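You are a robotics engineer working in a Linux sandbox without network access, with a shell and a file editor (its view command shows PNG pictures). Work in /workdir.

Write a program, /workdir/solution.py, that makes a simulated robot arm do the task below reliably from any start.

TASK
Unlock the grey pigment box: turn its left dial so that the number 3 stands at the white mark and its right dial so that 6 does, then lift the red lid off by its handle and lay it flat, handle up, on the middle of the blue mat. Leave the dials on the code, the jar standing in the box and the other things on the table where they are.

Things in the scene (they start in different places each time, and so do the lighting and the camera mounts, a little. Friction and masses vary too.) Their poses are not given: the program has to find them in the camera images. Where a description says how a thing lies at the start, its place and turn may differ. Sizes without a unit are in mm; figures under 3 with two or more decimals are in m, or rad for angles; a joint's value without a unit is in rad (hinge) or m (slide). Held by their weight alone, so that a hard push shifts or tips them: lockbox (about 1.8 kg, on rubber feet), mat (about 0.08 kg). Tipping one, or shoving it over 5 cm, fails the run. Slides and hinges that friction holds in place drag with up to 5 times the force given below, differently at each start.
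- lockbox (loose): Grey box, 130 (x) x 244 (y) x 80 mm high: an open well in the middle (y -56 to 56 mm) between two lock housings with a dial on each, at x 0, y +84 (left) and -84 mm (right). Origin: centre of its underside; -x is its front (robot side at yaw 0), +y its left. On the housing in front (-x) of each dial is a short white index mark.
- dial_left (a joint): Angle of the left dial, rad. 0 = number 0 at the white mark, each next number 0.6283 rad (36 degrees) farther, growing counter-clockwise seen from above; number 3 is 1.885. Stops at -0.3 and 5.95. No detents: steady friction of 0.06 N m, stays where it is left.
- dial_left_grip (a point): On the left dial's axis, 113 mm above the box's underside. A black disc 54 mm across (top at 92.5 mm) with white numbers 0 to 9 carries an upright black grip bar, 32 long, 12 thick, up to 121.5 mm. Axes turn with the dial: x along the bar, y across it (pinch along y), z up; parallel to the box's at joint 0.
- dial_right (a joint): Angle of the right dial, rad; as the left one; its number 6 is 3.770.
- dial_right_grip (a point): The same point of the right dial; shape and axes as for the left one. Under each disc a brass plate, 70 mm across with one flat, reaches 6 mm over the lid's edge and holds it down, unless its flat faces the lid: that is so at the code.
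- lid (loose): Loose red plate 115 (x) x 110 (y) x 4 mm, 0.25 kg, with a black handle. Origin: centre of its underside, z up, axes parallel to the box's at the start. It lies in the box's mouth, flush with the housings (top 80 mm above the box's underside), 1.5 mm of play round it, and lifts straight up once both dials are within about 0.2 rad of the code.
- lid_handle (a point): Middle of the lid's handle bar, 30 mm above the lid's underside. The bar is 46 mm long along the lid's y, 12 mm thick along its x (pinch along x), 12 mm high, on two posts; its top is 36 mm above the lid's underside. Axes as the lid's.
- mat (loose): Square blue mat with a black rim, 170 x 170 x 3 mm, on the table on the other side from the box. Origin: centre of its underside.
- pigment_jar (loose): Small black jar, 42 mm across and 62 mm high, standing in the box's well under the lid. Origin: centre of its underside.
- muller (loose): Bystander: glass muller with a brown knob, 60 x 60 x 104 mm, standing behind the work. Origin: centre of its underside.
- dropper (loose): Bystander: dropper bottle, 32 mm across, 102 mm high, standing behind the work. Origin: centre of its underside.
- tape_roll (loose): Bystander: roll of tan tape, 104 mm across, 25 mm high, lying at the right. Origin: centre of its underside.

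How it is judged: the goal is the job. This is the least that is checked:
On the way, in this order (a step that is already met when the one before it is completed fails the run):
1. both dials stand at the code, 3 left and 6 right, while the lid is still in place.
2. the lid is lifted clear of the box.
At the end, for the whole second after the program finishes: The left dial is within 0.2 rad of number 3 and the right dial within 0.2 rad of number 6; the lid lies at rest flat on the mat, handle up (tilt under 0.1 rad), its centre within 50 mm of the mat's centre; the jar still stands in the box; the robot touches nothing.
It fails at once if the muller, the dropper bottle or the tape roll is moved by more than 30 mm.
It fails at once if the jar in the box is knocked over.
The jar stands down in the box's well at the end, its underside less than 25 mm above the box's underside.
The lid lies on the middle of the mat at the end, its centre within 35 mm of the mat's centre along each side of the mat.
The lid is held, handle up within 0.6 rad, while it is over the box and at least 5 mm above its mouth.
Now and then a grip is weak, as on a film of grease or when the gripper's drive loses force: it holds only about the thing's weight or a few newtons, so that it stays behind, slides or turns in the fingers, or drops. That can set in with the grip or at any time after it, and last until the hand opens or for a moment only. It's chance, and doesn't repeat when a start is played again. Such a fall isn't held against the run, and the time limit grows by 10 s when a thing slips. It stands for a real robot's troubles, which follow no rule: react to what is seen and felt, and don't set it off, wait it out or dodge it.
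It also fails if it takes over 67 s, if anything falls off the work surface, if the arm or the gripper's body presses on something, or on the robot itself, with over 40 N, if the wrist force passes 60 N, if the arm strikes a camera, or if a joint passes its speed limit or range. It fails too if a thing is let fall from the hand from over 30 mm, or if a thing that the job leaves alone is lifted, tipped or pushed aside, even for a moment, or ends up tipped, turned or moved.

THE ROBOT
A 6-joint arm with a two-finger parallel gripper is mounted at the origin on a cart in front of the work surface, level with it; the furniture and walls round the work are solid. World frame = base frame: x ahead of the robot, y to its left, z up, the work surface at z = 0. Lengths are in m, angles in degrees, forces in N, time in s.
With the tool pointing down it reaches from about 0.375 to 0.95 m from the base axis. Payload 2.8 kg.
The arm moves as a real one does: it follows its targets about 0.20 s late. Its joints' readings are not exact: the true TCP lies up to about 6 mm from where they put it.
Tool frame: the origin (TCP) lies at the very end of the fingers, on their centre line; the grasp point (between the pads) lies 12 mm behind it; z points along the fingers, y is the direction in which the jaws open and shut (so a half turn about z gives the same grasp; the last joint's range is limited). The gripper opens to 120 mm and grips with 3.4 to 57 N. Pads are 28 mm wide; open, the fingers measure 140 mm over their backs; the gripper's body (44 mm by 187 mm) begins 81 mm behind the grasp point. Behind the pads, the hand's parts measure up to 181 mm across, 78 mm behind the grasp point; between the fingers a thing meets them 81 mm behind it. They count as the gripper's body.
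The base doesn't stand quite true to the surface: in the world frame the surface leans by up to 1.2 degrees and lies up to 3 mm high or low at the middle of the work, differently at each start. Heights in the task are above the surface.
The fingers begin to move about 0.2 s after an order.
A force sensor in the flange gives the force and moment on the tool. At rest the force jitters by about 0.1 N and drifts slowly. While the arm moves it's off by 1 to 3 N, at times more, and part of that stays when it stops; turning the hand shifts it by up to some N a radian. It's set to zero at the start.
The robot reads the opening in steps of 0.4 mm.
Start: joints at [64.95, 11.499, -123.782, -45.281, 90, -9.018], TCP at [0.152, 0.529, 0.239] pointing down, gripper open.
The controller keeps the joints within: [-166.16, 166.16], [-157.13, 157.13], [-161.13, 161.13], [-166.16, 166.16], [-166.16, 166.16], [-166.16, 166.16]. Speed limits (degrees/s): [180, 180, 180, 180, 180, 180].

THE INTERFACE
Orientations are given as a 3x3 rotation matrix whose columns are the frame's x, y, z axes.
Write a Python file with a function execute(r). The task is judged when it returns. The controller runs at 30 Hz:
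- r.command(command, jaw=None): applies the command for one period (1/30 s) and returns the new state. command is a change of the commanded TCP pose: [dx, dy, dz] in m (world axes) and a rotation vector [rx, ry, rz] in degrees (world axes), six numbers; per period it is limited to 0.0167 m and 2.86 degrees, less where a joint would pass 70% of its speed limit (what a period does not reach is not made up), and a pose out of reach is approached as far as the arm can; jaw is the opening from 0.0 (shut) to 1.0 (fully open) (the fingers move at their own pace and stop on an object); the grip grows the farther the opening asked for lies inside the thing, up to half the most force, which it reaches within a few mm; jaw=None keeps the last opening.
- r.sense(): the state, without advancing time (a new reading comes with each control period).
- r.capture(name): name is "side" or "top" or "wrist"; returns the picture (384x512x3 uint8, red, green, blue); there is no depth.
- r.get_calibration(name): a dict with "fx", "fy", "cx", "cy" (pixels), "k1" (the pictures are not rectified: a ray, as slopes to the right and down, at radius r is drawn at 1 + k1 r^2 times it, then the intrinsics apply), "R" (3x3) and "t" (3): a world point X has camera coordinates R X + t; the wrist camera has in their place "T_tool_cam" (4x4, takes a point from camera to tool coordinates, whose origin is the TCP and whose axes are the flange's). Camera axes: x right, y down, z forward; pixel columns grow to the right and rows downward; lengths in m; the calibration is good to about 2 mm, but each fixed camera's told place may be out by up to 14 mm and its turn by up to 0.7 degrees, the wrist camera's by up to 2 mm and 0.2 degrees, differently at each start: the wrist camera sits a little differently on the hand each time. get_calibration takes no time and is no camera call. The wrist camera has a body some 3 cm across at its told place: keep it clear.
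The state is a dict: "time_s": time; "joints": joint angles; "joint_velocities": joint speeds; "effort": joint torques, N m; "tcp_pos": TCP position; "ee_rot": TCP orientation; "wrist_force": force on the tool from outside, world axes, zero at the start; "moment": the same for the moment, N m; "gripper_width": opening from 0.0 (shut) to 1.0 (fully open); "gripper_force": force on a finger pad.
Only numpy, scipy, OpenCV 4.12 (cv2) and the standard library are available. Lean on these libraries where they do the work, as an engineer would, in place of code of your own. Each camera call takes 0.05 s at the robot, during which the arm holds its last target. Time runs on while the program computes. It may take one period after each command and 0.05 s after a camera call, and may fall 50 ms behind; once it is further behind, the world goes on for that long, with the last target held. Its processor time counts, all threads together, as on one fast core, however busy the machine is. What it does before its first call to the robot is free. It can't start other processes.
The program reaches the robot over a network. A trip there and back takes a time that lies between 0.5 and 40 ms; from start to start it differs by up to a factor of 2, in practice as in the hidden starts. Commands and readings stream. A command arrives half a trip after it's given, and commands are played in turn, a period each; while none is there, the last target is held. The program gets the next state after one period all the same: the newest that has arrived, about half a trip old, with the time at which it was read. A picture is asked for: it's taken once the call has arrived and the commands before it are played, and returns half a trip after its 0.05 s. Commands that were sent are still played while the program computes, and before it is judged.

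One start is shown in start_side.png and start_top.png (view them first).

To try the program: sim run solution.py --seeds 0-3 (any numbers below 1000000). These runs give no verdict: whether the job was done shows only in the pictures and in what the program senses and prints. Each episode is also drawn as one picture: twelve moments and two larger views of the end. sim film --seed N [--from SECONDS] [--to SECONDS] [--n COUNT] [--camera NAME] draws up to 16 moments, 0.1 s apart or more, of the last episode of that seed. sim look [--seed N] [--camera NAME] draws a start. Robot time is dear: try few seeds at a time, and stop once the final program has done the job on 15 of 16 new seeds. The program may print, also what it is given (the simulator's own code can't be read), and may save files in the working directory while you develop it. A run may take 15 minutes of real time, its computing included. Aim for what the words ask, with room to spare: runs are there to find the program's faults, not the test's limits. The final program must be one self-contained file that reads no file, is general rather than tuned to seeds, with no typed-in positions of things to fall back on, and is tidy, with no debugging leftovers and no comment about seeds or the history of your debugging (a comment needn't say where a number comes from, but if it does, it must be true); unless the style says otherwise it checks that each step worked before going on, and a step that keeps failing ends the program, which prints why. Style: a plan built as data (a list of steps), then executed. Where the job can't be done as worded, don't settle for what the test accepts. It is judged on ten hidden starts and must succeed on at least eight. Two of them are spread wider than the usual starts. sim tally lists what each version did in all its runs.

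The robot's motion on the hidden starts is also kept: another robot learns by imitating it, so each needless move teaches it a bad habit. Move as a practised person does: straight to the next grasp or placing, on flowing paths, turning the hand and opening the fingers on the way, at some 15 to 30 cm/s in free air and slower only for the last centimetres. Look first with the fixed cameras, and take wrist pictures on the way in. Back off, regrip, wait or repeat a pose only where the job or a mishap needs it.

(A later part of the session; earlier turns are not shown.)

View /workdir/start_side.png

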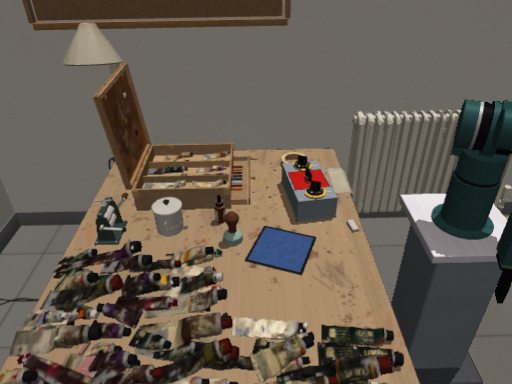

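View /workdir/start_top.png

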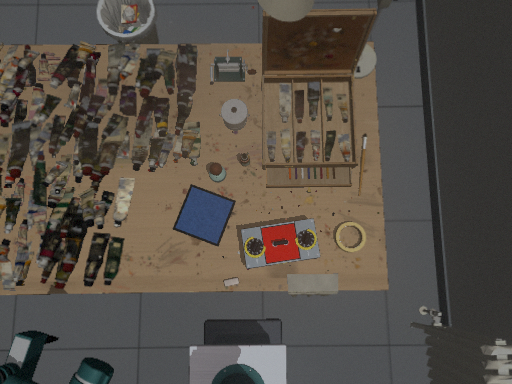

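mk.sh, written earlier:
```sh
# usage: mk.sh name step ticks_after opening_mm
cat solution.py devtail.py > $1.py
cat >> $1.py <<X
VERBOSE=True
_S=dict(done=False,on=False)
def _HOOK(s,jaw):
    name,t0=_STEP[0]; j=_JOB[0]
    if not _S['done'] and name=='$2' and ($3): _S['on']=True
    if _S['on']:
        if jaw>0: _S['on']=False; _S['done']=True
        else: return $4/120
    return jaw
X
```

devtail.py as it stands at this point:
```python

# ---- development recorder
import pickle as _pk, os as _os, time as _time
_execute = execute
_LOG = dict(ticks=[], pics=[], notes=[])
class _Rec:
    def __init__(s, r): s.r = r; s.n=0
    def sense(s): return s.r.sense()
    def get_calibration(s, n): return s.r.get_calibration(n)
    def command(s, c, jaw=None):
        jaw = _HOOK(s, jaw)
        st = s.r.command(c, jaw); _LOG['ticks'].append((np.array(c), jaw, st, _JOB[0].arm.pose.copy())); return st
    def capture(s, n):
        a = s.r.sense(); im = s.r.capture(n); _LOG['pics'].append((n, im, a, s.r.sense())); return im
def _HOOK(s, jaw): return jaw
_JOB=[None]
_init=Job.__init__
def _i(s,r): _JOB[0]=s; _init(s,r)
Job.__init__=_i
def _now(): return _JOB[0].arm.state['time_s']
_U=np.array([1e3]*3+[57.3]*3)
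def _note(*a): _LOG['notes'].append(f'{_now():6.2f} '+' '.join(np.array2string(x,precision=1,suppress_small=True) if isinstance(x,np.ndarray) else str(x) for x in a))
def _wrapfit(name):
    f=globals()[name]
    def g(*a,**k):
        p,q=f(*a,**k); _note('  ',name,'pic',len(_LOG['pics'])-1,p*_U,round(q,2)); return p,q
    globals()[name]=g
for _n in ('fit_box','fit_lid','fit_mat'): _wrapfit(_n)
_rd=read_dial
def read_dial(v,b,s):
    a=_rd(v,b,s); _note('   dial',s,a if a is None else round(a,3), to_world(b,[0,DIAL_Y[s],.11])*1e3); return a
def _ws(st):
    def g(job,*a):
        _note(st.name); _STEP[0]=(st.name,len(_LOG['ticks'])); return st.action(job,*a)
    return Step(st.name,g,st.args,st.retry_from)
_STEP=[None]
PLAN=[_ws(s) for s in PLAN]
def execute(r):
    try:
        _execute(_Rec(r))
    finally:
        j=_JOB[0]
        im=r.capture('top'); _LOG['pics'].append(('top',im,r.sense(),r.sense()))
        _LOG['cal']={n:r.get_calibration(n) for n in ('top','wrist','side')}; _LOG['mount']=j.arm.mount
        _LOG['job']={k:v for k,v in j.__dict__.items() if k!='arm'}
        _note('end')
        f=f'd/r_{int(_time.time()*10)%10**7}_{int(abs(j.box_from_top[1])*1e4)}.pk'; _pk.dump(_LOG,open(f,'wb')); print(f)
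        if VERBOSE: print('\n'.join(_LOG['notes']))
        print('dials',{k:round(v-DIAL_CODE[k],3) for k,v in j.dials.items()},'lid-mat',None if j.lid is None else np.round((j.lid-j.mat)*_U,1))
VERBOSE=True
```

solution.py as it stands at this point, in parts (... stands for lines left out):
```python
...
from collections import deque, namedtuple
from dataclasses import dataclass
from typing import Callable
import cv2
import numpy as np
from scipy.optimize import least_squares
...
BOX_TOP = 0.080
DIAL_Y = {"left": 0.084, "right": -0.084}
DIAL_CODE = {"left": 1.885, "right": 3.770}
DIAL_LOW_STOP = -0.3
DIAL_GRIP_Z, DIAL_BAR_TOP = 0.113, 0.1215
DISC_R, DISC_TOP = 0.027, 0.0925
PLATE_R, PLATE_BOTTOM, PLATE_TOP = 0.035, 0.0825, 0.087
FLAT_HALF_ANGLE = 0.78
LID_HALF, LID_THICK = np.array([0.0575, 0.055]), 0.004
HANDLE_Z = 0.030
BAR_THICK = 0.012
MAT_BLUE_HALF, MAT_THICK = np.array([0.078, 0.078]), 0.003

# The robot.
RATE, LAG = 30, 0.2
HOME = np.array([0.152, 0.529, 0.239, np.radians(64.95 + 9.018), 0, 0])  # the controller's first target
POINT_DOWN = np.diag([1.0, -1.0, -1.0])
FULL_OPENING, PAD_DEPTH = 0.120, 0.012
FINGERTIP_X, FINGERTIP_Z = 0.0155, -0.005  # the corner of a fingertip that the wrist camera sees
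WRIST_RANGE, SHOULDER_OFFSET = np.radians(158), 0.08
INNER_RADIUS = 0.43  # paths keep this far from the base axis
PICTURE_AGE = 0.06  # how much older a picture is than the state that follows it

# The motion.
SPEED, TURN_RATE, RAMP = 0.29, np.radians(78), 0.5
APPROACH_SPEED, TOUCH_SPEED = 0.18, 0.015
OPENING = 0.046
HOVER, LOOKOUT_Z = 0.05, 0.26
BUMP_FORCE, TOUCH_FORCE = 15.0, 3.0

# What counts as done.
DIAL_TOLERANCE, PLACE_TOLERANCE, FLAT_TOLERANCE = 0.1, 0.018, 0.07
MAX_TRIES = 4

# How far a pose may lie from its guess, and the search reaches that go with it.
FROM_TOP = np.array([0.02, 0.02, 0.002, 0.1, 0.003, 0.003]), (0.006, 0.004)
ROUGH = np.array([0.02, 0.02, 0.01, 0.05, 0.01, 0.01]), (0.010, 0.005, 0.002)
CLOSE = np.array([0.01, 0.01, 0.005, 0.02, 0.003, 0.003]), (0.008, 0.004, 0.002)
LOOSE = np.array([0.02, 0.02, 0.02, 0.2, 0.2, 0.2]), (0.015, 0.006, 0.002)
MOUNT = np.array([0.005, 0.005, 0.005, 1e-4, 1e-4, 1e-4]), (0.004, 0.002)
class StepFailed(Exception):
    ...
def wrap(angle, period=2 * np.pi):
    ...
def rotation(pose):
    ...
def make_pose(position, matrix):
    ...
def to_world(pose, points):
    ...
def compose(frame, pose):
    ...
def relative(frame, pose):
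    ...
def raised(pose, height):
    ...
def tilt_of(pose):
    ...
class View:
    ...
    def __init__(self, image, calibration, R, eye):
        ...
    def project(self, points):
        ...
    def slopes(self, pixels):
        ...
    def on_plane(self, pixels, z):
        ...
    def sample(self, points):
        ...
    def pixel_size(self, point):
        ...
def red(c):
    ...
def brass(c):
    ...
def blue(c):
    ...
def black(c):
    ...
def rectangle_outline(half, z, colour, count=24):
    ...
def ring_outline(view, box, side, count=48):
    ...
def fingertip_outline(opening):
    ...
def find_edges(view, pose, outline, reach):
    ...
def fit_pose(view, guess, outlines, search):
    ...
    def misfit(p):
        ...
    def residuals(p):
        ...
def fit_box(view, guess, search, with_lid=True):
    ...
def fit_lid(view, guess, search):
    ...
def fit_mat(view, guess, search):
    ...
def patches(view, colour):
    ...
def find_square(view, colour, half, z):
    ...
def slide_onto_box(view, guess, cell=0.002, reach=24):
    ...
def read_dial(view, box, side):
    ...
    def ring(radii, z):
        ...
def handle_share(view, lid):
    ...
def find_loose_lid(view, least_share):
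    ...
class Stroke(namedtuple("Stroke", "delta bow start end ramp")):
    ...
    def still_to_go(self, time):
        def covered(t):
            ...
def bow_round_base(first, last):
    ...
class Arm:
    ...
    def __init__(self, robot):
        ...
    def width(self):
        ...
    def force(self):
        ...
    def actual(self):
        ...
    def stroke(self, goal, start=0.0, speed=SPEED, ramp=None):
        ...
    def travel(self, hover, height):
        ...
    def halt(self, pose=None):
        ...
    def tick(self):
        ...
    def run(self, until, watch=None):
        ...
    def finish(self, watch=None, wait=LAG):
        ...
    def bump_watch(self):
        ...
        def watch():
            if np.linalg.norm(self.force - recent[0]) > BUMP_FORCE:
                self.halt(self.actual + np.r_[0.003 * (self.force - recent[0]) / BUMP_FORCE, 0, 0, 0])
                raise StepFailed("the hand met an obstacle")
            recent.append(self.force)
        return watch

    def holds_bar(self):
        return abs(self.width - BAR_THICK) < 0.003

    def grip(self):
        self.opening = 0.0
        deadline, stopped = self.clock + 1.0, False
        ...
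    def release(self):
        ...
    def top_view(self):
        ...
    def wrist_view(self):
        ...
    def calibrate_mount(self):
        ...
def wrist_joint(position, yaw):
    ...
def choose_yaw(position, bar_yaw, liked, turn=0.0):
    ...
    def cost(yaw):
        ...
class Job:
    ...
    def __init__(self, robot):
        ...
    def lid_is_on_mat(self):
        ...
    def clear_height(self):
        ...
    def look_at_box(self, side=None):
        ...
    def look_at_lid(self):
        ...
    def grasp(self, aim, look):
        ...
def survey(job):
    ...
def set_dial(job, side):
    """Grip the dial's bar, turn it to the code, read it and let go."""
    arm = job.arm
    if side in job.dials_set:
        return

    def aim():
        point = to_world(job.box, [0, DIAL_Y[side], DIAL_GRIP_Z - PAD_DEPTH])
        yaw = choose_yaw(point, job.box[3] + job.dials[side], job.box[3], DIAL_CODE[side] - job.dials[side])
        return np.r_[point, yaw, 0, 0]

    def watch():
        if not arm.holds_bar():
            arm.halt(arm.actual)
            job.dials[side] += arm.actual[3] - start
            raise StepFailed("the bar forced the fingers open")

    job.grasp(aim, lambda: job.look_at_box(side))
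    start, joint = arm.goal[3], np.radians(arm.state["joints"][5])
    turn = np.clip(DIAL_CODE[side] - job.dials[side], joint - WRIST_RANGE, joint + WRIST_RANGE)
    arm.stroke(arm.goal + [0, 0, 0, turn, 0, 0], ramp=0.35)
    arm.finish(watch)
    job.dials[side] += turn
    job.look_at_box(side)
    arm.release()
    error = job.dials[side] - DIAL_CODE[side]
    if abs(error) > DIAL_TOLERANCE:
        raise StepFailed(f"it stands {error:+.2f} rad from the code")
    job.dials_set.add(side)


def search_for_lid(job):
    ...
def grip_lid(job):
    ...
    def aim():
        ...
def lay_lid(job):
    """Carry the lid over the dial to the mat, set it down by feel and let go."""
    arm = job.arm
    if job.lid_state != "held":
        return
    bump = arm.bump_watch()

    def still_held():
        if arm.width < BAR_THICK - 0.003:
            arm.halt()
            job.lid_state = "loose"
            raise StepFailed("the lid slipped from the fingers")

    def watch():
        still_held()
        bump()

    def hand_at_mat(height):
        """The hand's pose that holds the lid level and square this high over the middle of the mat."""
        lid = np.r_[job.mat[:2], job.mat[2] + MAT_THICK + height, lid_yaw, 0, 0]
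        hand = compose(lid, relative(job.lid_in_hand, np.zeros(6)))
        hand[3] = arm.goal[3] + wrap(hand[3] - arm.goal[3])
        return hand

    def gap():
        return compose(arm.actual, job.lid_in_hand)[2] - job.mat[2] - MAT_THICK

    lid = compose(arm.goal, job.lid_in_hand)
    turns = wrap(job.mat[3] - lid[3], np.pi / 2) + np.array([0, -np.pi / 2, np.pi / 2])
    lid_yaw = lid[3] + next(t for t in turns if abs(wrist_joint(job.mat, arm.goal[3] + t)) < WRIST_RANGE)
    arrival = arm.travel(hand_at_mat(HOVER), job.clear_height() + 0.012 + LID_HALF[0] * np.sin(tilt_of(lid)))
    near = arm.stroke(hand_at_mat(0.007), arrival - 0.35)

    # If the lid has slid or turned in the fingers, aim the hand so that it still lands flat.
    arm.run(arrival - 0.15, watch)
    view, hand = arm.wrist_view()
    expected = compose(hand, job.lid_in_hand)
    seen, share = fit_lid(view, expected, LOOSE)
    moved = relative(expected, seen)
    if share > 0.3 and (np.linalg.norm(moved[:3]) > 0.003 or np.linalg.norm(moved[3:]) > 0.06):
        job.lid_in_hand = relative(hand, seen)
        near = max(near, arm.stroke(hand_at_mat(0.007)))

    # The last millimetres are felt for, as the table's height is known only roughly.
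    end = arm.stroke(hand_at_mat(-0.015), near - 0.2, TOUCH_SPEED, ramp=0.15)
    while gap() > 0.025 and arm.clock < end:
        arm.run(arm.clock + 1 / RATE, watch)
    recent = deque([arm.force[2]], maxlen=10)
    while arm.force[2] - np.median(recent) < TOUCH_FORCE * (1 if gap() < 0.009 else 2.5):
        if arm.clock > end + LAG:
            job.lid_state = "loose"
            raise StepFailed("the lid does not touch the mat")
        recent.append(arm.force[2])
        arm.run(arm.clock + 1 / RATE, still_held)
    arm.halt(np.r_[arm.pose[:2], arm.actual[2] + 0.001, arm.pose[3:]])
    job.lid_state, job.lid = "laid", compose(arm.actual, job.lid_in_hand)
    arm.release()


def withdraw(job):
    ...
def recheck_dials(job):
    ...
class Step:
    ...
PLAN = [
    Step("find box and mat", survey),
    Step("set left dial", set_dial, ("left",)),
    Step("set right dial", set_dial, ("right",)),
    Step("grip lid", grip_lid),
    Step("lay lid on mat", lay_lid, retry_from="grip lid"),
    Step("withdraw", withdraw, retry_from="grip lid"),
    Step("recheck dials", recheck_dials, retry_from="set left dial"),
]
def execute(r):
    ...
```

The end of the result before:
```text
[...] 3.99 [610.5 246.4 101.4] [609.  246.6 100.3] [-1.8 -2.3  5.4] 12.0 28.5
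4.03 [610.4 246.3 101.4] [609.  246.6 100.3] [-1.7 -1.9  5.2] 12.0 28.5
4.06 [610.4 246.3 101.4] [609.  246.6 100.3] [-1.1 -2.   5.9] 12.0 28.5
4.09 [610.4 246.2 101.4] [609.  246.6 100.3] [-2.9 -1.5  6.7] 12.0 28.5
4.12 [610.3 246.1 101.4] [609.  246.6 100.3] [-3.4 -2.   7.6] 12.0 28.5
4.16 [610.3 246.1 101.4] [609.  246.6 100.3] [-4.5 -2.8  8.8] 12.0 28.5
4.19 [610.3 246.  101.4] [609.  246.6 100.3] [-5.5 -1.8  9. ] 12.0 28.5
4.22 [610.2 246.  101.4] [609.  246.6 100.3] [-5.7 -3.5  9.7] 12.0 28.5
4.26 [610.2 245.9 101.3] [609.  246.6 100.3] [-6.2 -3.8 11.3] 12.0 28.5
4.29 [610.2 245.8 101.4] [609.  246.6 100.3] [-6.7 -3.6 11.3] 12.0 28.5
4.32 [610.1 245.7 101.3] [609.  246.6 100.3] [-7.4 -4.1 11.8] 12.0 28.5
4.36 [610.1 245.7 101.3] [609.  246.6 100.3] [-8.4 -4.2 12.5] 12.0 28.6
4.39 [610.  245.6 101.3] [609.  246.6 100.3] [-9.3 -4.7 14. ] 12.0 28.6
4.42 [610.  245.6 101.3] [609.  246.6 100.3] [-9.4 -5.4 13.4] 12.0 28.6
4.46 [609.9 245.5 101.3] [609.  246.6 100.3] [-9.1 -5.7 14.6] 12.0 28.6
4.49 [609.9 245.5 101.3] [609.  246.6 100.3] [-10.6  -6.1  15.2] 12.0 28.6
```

```bash
cd /workdir; cat > edit.py <<'E'
s=open('solution.py').read()
def rep(a,b):
    global s
    assert s.count(a)==1,a
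    s=s.replace(a,b)
rep('''    arm.stroke(arm.goal + [0, 0, 0, turn, 0, 0], ramp=0.35)
''','''    arm.halt(arm.actual)  # else the servos strain against the bar to make up their last millimetre
    arm.stroke(np.r_[arm.goal[:3], start + turn, arm.goal[4:]], ramp=0.35)
''')
rep("APPROACH_SPEED, TOUCH_SPEED = 0.18, 0.015","APPROACH_SPEED, TOUCH_SPEED, TOUCH_GAP = 0.18, 0.012, 0.006")
s=s.replace("hand_at_mat(0.007)","hand_at_mat(TOUCH_GAP)")
rep("(1 if gap() < 0.009 else 2.5)","(1 if gap() < 1.5 * TOUCH_GAP else 2.5)")
rep("BUMP_FORCE, TOUCH_FORCE = 15.0, 3.0","BUMP_FORCE, TOUCH_FORCE = 15.0, 2.5")
open('solution.py','w').write(s)
E
python3 edit.py; sed -i 's/^VERBOSE=True/VERBOSE=False/' devtail.py; cat solution.py devtail.py > dev.py; for s in 100 104 106; do sim run dev.py --seeds $s; done > o.txt; grep -v drawn o.txt; for f in $(grep -o 'd/r_.*pk' o.txt); do python3 - $f <<'E'
import sys,pickle,numpy as np
T=pickle.load(open(sys.argv[1],'rb'))['ticks']
on=np.array([x[2]['gripper_force']>3 for x in T]);F=np.array([np.linalg.norm(x[2]['wrist_force']) for x in T])
e=np.flatnonzero(np.diff(on.astype(int)));print([round(float(F[a:b+2].max()),1) for a,b in zip(e[::2],e[1::2])])
E
done
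```

```text
seed 100: ran (17.69 s)
  peaks (forces smoothed over 0.04 s; joint_speed as a share of its limit): {'wrist_N': 14.42, 'joint_speed': 0.44}
  printed:
    Done: the dials read +0.05 and +0.01 rad from the code, and the lid lies 4 mm from the middle of the mat.
    d/r_2256398_1612.pk
    dials {'left': np.float64(0.05), 'right': np.float64(0.008)} lid-mat [-0.5 -4.1  2.3  0.   0.2  0.8]
1 run
seed 104: ran (20.19 s)
  peaks (forces smoothed over 0.04 s; joint_speed as a share of its limit): {'wrist_N': 25.46, 'joint_speed': 0.53}
  printed:
    lay lid on mat: the lid slipped from the fingers
    Done: the dials read +0.05 and +0.01 rad from the code, and the lid lies 4 mm from the middle of the mat.
    d/r_2256645_1730.pk
    dials {'left': np.float64(0.046), 'right': np.float64(0.009)} lid-mat [ 2.1 -3.3  1.8  0.1 -0.1  0.7]
1 run
seed 106: ran (17.86 s)
  peaks (forces smoothed over 0.04 s; joint_speed as a share of its limit): {'wrist_N': 20.49, 'joint_speed': 0.48}
  printed:
    Done: the dials read +0.05 and +0.01 rad from the code, and the lid lies 3 mm from the middle of the mat.
    d/r_2256825_807.pk
    dials {'left': np.float64(0.053), 'right': np.float64(0.009)} lid-mat [ 0.9  2.9  2.  -0.2 -0.  -0.8]
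1 run
[16.3, 7.3, 7.0]
[27.2, 7.4, 5.4, 11.7]
[14.3, 18.2, 23.3]
```

```bash
cd /workdir; cat > t8.py <<'E'
import pickle,glob,numpy as np,sys
np.set_printoptions(precision=1,suppress=True,linewidth=220)
seen=set()
for f in sys.argv[1:]:
    L=pickle.load(open(f,'rb'));T=L['ticks']
    on=np.array([x[2]['gripper_force']>3 for x in T]);F=np.array([x[2]['ee_rot'].T@x[2]['wrist_force'] for x in T]);P=np.array([x[2]['tcp_pos'] for x in T])
    e=np.flatnonzero(np.diff(on.astype(int)));o=[]
    for a,b in list(zip(e[::2],e[1::2]))[:2]:
        R=T[a][2]['ee_rot']
        o+=[F[b-4:b].mean(0)-F[b+2:b+6].mean(0), 'err',R.T@(P[a]-T[a][3][:3])*1e3,'|']
    print(f[-12:],(L['mount']-L['cal']['wrist']['T_tool_cam'])[:3,3]*1e3,*o)
E
python3 t8.py d/r_*
```

```text
0670_1178.pk [1.5 1.5 0.2] [-3.7 -1.8 -6.2] err [ 0.9  0.3 -0.4] | [ 0.9 -4.8 -9.5] err [ 0.8  1.6 -0.9] |
0937_1293.pk [0.4 0.  0.9] [-2.3  1.5 -5.4] err [ 0.8  0.7 -0.1] | [-2.1 -9.4 -9.4] err [ 0.8  0.7 -0.4] |
0946_1794.pk [ 0.3  0.  -1.7] [-0.4  2.9 -7.4] err [ 0.4 -0.  -0.2] | [-1.6 -2.2 -5.4] err [0.3 0.2 0. ] |
0974_2378.pk [-0.8 -0.5 -0.6] [-3.8  4.3 -8.9] err [ 0.6  0.6 -0.3] | [-1.3 -7.7 -8. ] err [ 1.   0.2 -0.4] |
0988_1323.pk [ 2.  -0.3 -0.3] [ 0.2  2.2 -6.7] err [ 0.2  0.1 -0. ] | [ 2.7 -2.9 -2. ] err [ 0.3  0.1 -0. ] |
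51081_981.pk [ 0.9 -0.6  1.4] [-3.  -0.4 -5.9] err [ 0.5  0.3 -0.2] | [-2.  -4.8 -9.9] err [ 0.9  0.6 -0.4] |
1097_1843.pk [1.  0.7 0.4] [ -4.4   5.1 -11.1] err [ 0.4  0.5 -0.1] | [ -2.7  -8.7 -11.2] err [ 0.6  0.4 -0.1] |
1503_1323.pk [ 2.  -0.3 -0.3] [ 1.  -1.2  0.1] err [ 0.2  0.1 -0. ] | [-1.7  3.3 -3.9] err [0.4 0.6 1.3] |
1664_1293.pk [0.4 0.  0.9] [-2.3  1.5 -5.4] err [ 0.8  0.7 -0.1] | [-2.1 -9.4 -9.4] err [ 0.8  0.7 -0.4] |
1846_1794.pk [ 0.3  0.  -1.7] [-0.4  2.9 -7.4] err [ 0.4 -0.  -0.2] | [-1.6 -2.2 -5.4] err [0.3 0.2 0. ] |
2098_2378.pk [-0.8 -0.5 -0.6] [-3.8  4.3 -8.9] err [ 0.6  0.6 -0.3] | [-1.3 -7.7 -8. ] err [ 1.   0.2 -0.4] |
2955_1544.pk [1.2 0.7 0.5] [-1.4  5.  -9.6] err [ 1.1  0.3 -0.3] | [-1.7 -3.9 -6.9] err [0.3 0.2 0. ] |
3244_2093.pk [ 0.5 -0.9  0.1] [-7.5 -1.  -5.5] err [-0.3  1.2 -0.1] | [ 0.7 -6.6 -9.2] err [0.2 0.3 0.1] |
53433_672.pk [ 1.7  1.3 -1. ] [-2.8 -0.2 -4.8] err [ 0.4  0.1 -0.1] | [-2.1 -2.6 -7.4] err [0.2 0.4 0. ] |
5826_1730.pk [ 1.8  0.5 -0. ] [  4.7  16.8 -23.2] err [ 1.5 -0.5 -1.1] | [-0.6 -1.8 -4.4] err [0.2 0.3 0. ] |
55947_807.pk [ 0.5 -0.1  0.2] [ -3.5   7.2 -10.6] err [ 0.4  0.5 -0.2] | [ -1.2  -6.9 -10.3] err [ 1.2  0.2 -0.4] |
6398_1612.pk [ 1.8  0.1 -0. ] [  1.4   8.6 -12.4] err [ 0.9 -0.4 -0.5] | [ 4.8 -5.  -2.1] err [ 1.9  0.9 -0.1] |
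6645_1730.pk [ 1.8  0.5 -0. ] [  3.8  15.8 -18.2] err [ 1.5 -0.5 -1.1] | [-1.5 -3.2 -5.8] err [0.2 0.3 0. ] |
56825_807.pk [ 0.5 -0.1  0.2] [ -3.5   7.7 -11. ] err [ 0.4  0.5 -0.2] | [ -2.3 -13.2 -13.6] err [ 1.   0.2 -0.3] |
```

```bash
cd /workdir; cat > edit.py <<'E'
s=open('solution.py').read()
def rep(a,b):
    global s
    assert s.count(a)==1,a
    s=s.replace(a,b)
rep("FINGERTIP_X, FINGERTIP_Z = 0.0155,","FINGERTIP_X, FINGERTIP_Z = 0.0147,")
rep("BUMP_FORCE, TOUCH_FORCE = 15.0, 2.5\n","BUMP_FORCE, TOUCH_FORCE = 15.0, 2.5\nYIELD_FORCE, YIELD_SPEED = 5.0, 0.0003  # beyond this load, the hand gives way by this much per N and s\n")
rep('''    def holds_bar(self):''','''    def give_way(self, load):
        """Shift the target, for one period, with the part of a load that the sensor's drift can't explain."""
        excess = load * max(0.0, 1 - YIELD_FORCE / max(np.linalg.norm(load), 1e-6))
        self.goal[:3] += excess * YIELD_SPEED / RATE

    def holds_bar(self):''')
rep('''            raise StepFailed("the bar forced the fingers open")
''','''            raise StepFailed("the bar forced the fingers open")
        arm.give_way(arm.force - unloaded)
''')
rep('''    start, joint = arm.goal[3], np.radians(arm.state["joints"][5])
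''','''    start, joint, unloaded = arm.goal[3], np.radians(arm.state["joints"][5]), arm.force
''')
open('solution.py','w').write(s)
E
python3 edit.py; cat solution.py devtail.py > dev.py; for s in 104 106; do sim run dev.py --seeds $s; done > o.txt; grep -v drawn o.txt; python3 t8.py $(grep -o 'd/r_.*pk' o.txt)
```

```text
seed 104: ran (17.87 s)
  peaks (forces smoothed over 0.04 s; joint_speed as a share of its limit): {'wrist_N': 19.35, 'joint_speed': 0.53}
  printed:
    Done: the dials read +0.04 and +0.00 rad from the code, and the lid lies 4 mm from the middle of the mat.
    d/r_2257306_1730.pk
    dials {'left': np.float64(0.041), 'right': np.float64(0.004)} lid-mat [ 1.3 -3.5  1.5  0.2 -0.3  0.7]
1 run
seed 106: ran (17.86 s)
  peaks (forces smoothed over 0.04 s; joint_speed as a share of its limit): {'wrist_N': 23.36, 'joint_speed': 0.48}
  printed:
    Done: the dials read +0.05 and +0.01 rad from the code, and the lid lies 3 mm from the middle of the mat.
    d/r_2257451_807.pk
    dials {'left': np.float64(0.051), 'right': np.float64(0.007)} lid-mat [ 0.7  2.8  2.1 -0.3 -0.  -0.1]
1 run
7306_1730.pk [ 1.   0.4 -0. ] [  1.5   8.7 -16.8] err [ 1.5 -0.5 -1.1] | [-2.  -1.1 -5.7] err [ 0.2  0.3 -0. ] |
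57451_807.pk [-0.4 -0.1  0.3] [-4.   1.6 -5.3] err [ 0.4  0.6 -0.2] | [ -1.7  -8.  -10.5] err [ 1.3  0.1 -0.5] |
```

```bash
cd /workdir; sed -n 1,62p solution.py; sim run solution.py --seeds 200-207 > fin1.txt; grep -v drawn fin1.txt
```

```text
"""Unlock the pigment box (left dial to 3, right dial to 6) and lay its lid on the mat.

The top camera gives a first layout; wrist pictures taken on the way in refine it by fitting
known outlines to colour edges. The arm's path is a sum of overlapping smooth strokes, so a
correction blends into the motion under way. The job itself is the list PLAN at the end.

Units are m, rad, s and N. A pose is [x, y, z, yaw, tilt about world x, tilt about world y].
"""
from collections import deque, namedtuple
from dataclasses import dataclass
from typing import Callable

import cv2
import numpy as np
from scipy.optimize import least_squares

cv2.setNumThreads(1)

# The things, each in its own frame.
BOX_TOP = 0.080
DIAL_Y = {"left": 0.084, "right": -0.084}
DIAL_CODE = {"left": 1.885, "right": 3.770}
DIAL_LOW_STOP = -0.3
DIAL_GRIP_Z, DIAL_BAR_TOP = 0.113, 0.1215
DISC_R, DISC_TOP = 0.027, 0.0925
PLATE_R, PLATE_BOTTOM, PLATE_TOP = 0.035, 0.0825, 0.087
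FLAT_HALF_ANGLE = 0.78
LID_HALF, LID_THICK = np.array([0.0575, 0.055]), 0.004
HANDLE_Z = 0.030
BAR_THICK = 0.012
MAT_BLUE_HALF, MAT_THICK = np.array([0.078, 0.078]), 0.003

# The robot.
RATE, LAG = 30, 0.2
HOME = np.array([0.152, 0.529, 0.239, np.radians(64.95 + 9.018), 0, 0])  # the controller's first target
POINT_DOWN = np.diag([1.0, -1.0, -1.0])
FULL_OPENING, PAD_DEPTH = 0.120, 0.012
FINGERTIP_X, FINGERTIP_Z = 0.0147, -0.005  # the corner of a fingertip that the wrist camera sees
WRIST_RANGE, SHOULDER_OFFSET = np.radians(158), 0.08
INNER_RADIUS = 0.43  # paths keep this far from the base axis
PICTURE_AGE = 0.06  # how much older a picture is than the state that follows it

# The motion.
SPEED, TURN_RATE, RAMP = 0.29, np.radians(78), 0.5
APPROACH_SPEED, TOUCH_SPEED, TOUCH_GAP = 0.18, 0.012, 0.006
OPENING = 0.046
HOVER, LOOKOUT_Z = 0.05, 0.26
BUMP_FORCE, TOUCH_FORCE = 15.0, 2.5
YIELD_FORCE, YIELD_SPEED = 5.0, 0.0003  # beyond this load, the hand gives way by this much per N and s

# What counts as done.
DIAL_TOLERANCE, PLACE_TOLERANCE, FLAT_TOLERANCE = 0.1, 0.018, 0.07
MAX_TRIES = 4

# How far a pose may lie from its guess, and the search reaches that go with it.
FROM_TOP = np.array([0.02, 0.02, 0.002, 0.1, 0.003, 0.003]), (0.006, 0.004)
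ROUGH = np.array([0.02, 0.02, 0.01, 0.05, 0.01, 0.01]), (0.010, 0.005, 0.002)
CLOSE = np.array([0.01, 0.01, 0.005, 0.02, 0.003, 0.003]), (0.008, 0.004, 0.002)
LOOSE = np.array([0.02, 0.02, 0.02, 0.2, 0.2, 0.2]), (0.015, 0.006, 0.002)
MOUNT = np.array([0.005, 0.005, 0.005, 1e-4, 1e-4, 1e-4]), (0.004, 0.002)


seed 200: ran (17.37 s)
  peaks (forces smoothed over 0.04 s; joint_speed as a share of its limit): {'wrist_N': 11.45, 'joint_speed': 0.49}
  printed:
    Done: the dials read +0.05 and +0.00 rad from the code, and the lid lies 6 mm from the middle of the mat.
seed 201: ran (17.53 s)
  peaks (forces smoothed over 0.04 s; joint_speed as a share of its limit): {'wrist_N': 12.09, 'joint_speed': 0.56}
  printed:
    Done: the dials read +0.04 and +0.00 rad from the code, and the lid lies 2 mm from the middle of the mat.
seed 202: ran (18.07 s)
  peaks (forces smoothed over 0.04 s; joint_speed as a share of its limit): {'wrist_N': 18.09, 'joint_speed': 0.54}
  printed:
    Done: the dials read +0.04 and -0.00 rad from the code, and the lid lies 7 mm from the middle of the mat.
seed 203: ran (17.07 s)
  peaks (forces smoothed over 0.04 s; joint_speed as a share of its limit): {'wrist_N': 19.9, 'joint_speed': 0.56}
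  printed:
    Done: the dials read +0.04 and +0.00 rad from the code, and the lid lies 7 mm from the middle of the mat.
seed 204: ran (17.53 s)
  peaks (forces smoothed over 0.04 s; joint_speed as a share of its limit): {'wrist_N': 12.53, 'joint_speed': 0.54}
  printed:
    Done: the dials read +0.04 and +0.00 rad from the code, and the lid lies 3 mm from the middle of the mat.
seed 205: ran (18.45 s)
  peaks (forces smoothed over 0.04 s; joint_speed as a share of its limit): {'wrist_N': 8.96, 'joint_speed': 0.43}
  printed:
    Done: the dials read +0.04 and +0.01 rad from the code, and the lid lies 6 mm from the middle of the mat.
seed 206: ran (17.78 s)
  peaks (forces smoothed over 0.04 s; joint_speed as a share of its limit): {'wrist_N': 6.4, 'joint_speed': 0.56}
  printed:
    Done: the dials read +0.04 and +0.00 rad from the code, and the lid lies 4 mm from the middle of the mat.
seed 207: ran (17.33 s)
  peaks (forces smoothed over 0.04 s; joint_speed as a share of its limit): {'wrist_N': 8.15, 'joint_speed': 0.43}
  printed:
    Done: the dials read +0.04 and -0.00 rad from the code, and the lid lies 7 mm from the middle of the mat.
8 run
```

```bash
cd /workdir; sim run solution.py --seeds 208-215 > fin2.txt; grep -v drawn fin2.txt; python3 -c "
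import cv2,numpy as np
fs=[l.split()[-1] for f in ('fin1.txt','fin2.txt') for l in open(f) if 'drawn' in l]
C=[cv2.resize(cv2.imread(f)[675:,600:][130:360,100:500],None,fx=1.25,fy=1.25,interpolation=cv2.INTER_CUBIC) for f in fs]
cv2.imwrite('m.png',np.vstack([np.hstack(C[i:i+4]) for i in range(0,16,4)]))
C=[cv2.resize(cv2.imread(f)[675:,:600],(400,300),interpolation=cv2.INTER_AREA) for f in fs]
cv2.imwrite('m0.png',np.vstack([np.hstack(C[i:i+4]) for i in range(0,16,4)]))"; sim tally
```

View /workdir/m.png

View /workdir/m0.png

```text
seed 208: ran (21.77 s)
  peaks (forces smoothed over 0.04 s; joint_speed as a share of its limit): {'wrist_N': 12.57, 'joint_speed': 0.54}
  printed:
    lay lid on mat: the lid slipped from the fingers
    lay lid on mat: the lid slipped from the fingers
    Done: the dials read +0.04 and -0.00 rad from the code, and the lid lies 2 mm from the middle of the mat.
seed 209: ran (19.98 s)
  peaks (forces smoothed over 0.04 s; joint_speed as a share of its limit): {'wrist_N': 11.24, 'joint_speed': 0.57}
  printed:
    lay lid on mat: the lid slipped from the fingers
    Done: the dials read +0.04 and +0.00 rad from the code, and the lid lies 2 mm from the middle of the mat.
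seed 210: ran (19.2 s)
  peaks (forces smoothed over 0.04 s; joint_speed as a share of its limit): {'wrist_N': 16.63, 'joint_speed': 0.43}
  printed:
    Done: the dials read +0.05 and +0.00 rad from the code, and the lid lies 3 mm from the middle of the mat.
seed 211: ran (18.17 s)
  peaks (forces smoothed over 0.04 s; joint_speed as a share of its limit): {'wrist_N': 18.42, 'joint_speed': 0.52}
  printed:
    Done: the dials read +0.04 and -0.00 rad from the code, and the lid lies 3 mm from the middle of the mat.
seed 212: ran (17.98 s)
  peaks (forces smoothed over 0.04 s; joint_speed as a share of its limit): {'wrist_N': 13.69, 'joint_speed': 0.53}
  printed:
    Done: the dials read +0.03 and +0.01 rad from the code, and the lid lies 3 mm from the middle of the mat.
seed 213: ran (17.37 s)
  peaks (forces smoothed over 0.04 s; joint_speed as a share of its limit): {'wrist_N': 18.54, 'joint_speed': 0.52}
  printed:
    Done: the dials read +0.05 and +0.00 rad from the code, and the lid lies 4 mm from the middle of the mat.
seed 214: ran (17.58 s)
  peaks (forces smoothed over 0.04 s; joint_speed as a share of its limit): {'wrist_N': 13.76, 'joint_speed': 0.52}
  printed:
    Done: the dials read +0.04 and +0.01 rad from the code, and the lid lies 4 mm from the middle of the mat.
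seed 215: ran (17.27 s)
  peaks (forces smoothed over 0.04 s; joint_speed as a share of its limit): {'wrist_N': 8.06, 'joint_speed': 0.55}
  printed:
    Done: the dials read +0.04 and +0.00 rad from the code, and the lid lies 5 mm from the middle of the mat.
8 run
versions 1-6: 15 runs
version 7, f1.py: 1 runs, on seeds 2; peak wrist force 12 N, highest fall 0 mm, largest shift of a thing to be left alone 0 mm
version 8, f2.py: 1 runs, on seeds 3; peak wrist force 13 N, highest fall 0 mm, largest shift of a thing to be left alone 0 mm
version 9, f3.py: 1 runs, on seeds 4; peak wrist force 8 N, highest fall 9 mm, largest shift of a thing to be left alone 0 mm
version 10, f4.py: 1 runs, on seeds 5; peak wrist force 14 N, highest fall 46 mm, largest shift of a thing to be left alone 0 mm
version 11, f3.py: 1 runs, on seeds 8; peak wrist force 10 N, highest fall 17 mm, largest shift of a thing to be left alone 0 mm
version 12, f4.py: 1 runs, on seeds 9; peak wrist force 11 N, highest fall 45 mm, largest shift of a thing to be left alone 0 mm
version 13, f2.py: 1 runs, on seeds 10; peak wrist force 8 N, highest fall 99 mm, largest shift of a thing to be left alone 0 mm
version 14, solution.py: 8 runs, on seeds 100-107; peak wrist force 29 N, highest fall 1 mm, largest shift of a thing to be left alone 0 mm
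version 15, dev.py: 2 runs, on seeds 104,106; peak wrist force 29 N, highest fall 0 mm, largest shift of a thing to be left alone 0 mm
version 16, dev.py: 3 runs, on seeds 100,104,106; peak wrist force 26 N, highest fall 0 mm, largest shift of a thing to be left alone 0 mm
version 17, dev.py: 2 runs, on seeds 104,106; peak wrist force 23 N, highest fall 0 mm, largest shift of a thing to be left alone 0 mm
version 18, solution.py as it stands: 16 runs, on seeds 200-215; peak wrist force 20 N, highest fall 0 mm, largest shift of a thing to be left alone 0 mm
```

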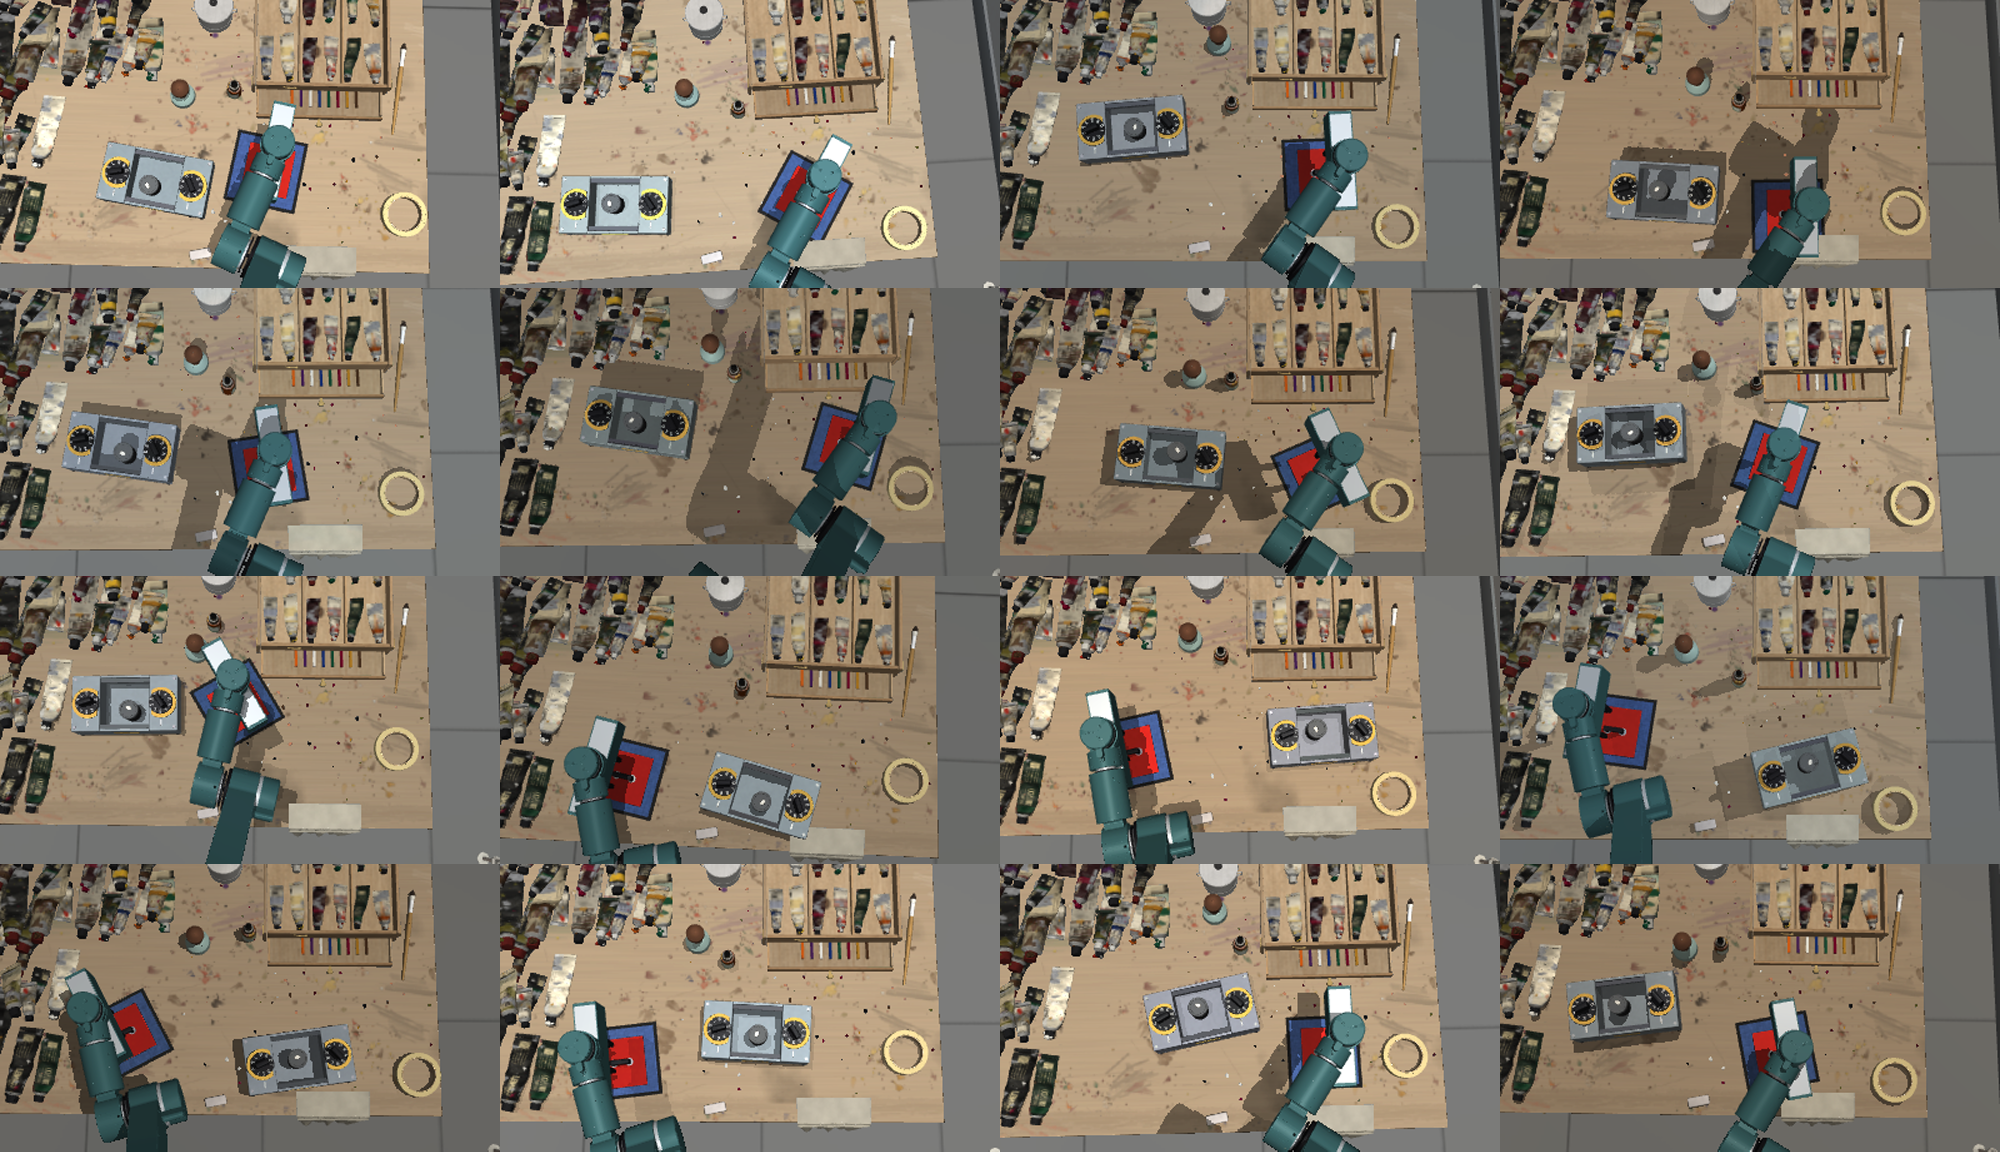

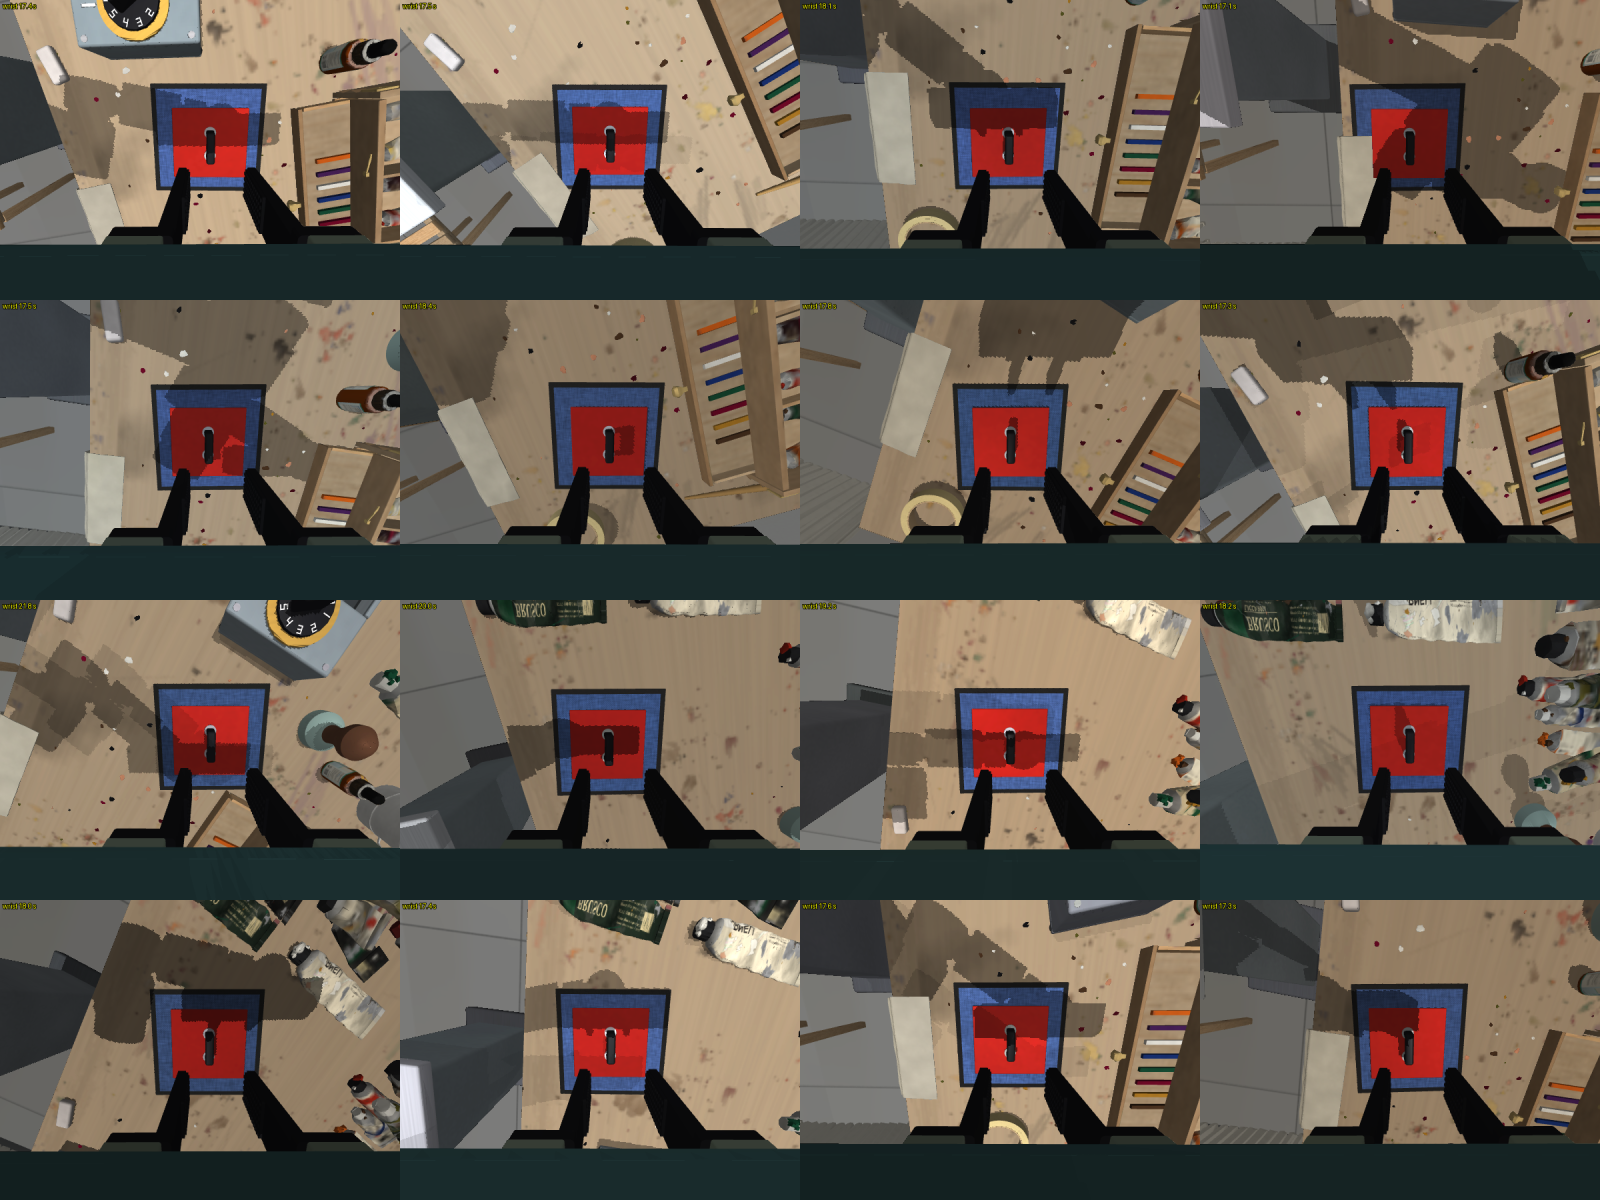

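```bash
cd /workdir; for s in $(seq 1000 1119); do sim look --seed $s --camera top; done > looks2.txt; cat > t9.py <<'E'
from solution import *
import pickle
c=pickle.load(open('d/p1_1552.pk','rb'))[0]['top'];bad=0;Q=[];A=[];E=[]
for l in open('looks2.txt'):
    f=l.split()[-1];v=View(cv2.imread(f)[...,::-1],c,c['R'],-c['R'].T@c['t'])
    lid=find_square(v,red,LID_HALF,BOX_TOP);mat=find_square(v,blue,MAT_BLUE_HALF,MAT_THICK)
    if lid is None or mat is None: print('MISS',f);continue
    b,q=max((fit_box(v,np.r_[lid[:3],wrap(lid[3]+t,np.pi),0,0],FROM_TOP) for t in (0,np.pi/2)),key=lambda x:x[1])
    d=[read_dial(v,b,s) for s in DIAL_Y]
    if None in d or q<.4: print('BAD',f,q,d);continue
    Q.append(q);A+=d;E.append(np.linalg.norm((fit_mat(v,mat,(FROM_TOP[0],(.015,.006,.004)))[0]-mat)[:2]))
print(len(Q),min(Q),min(A),max(A),max(E))
E
python3 t9.py; mkdir -p dev_files; mv p0.py p1.py t?.py f?.py vis.py edit.py dev.py devtail.py plot.py mk.sh *.txt m.png m0.png m1.png plot.png d old dev_files/; rm -rf __pycache__; ls; sim tally | tail -1
```

```text
120 0.7604166666666666 2.373431458757907 3.3066058478833185 0.016629486791264886
dev_files
pics
solution.py
start_side.png
start_top.png
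version 18, solution.py as it stands: 16 runs, on seeds 200-215; peak wrist force 20 N, highest fall 0 mm, largest shift of a thing to be left alone 0 mm
```

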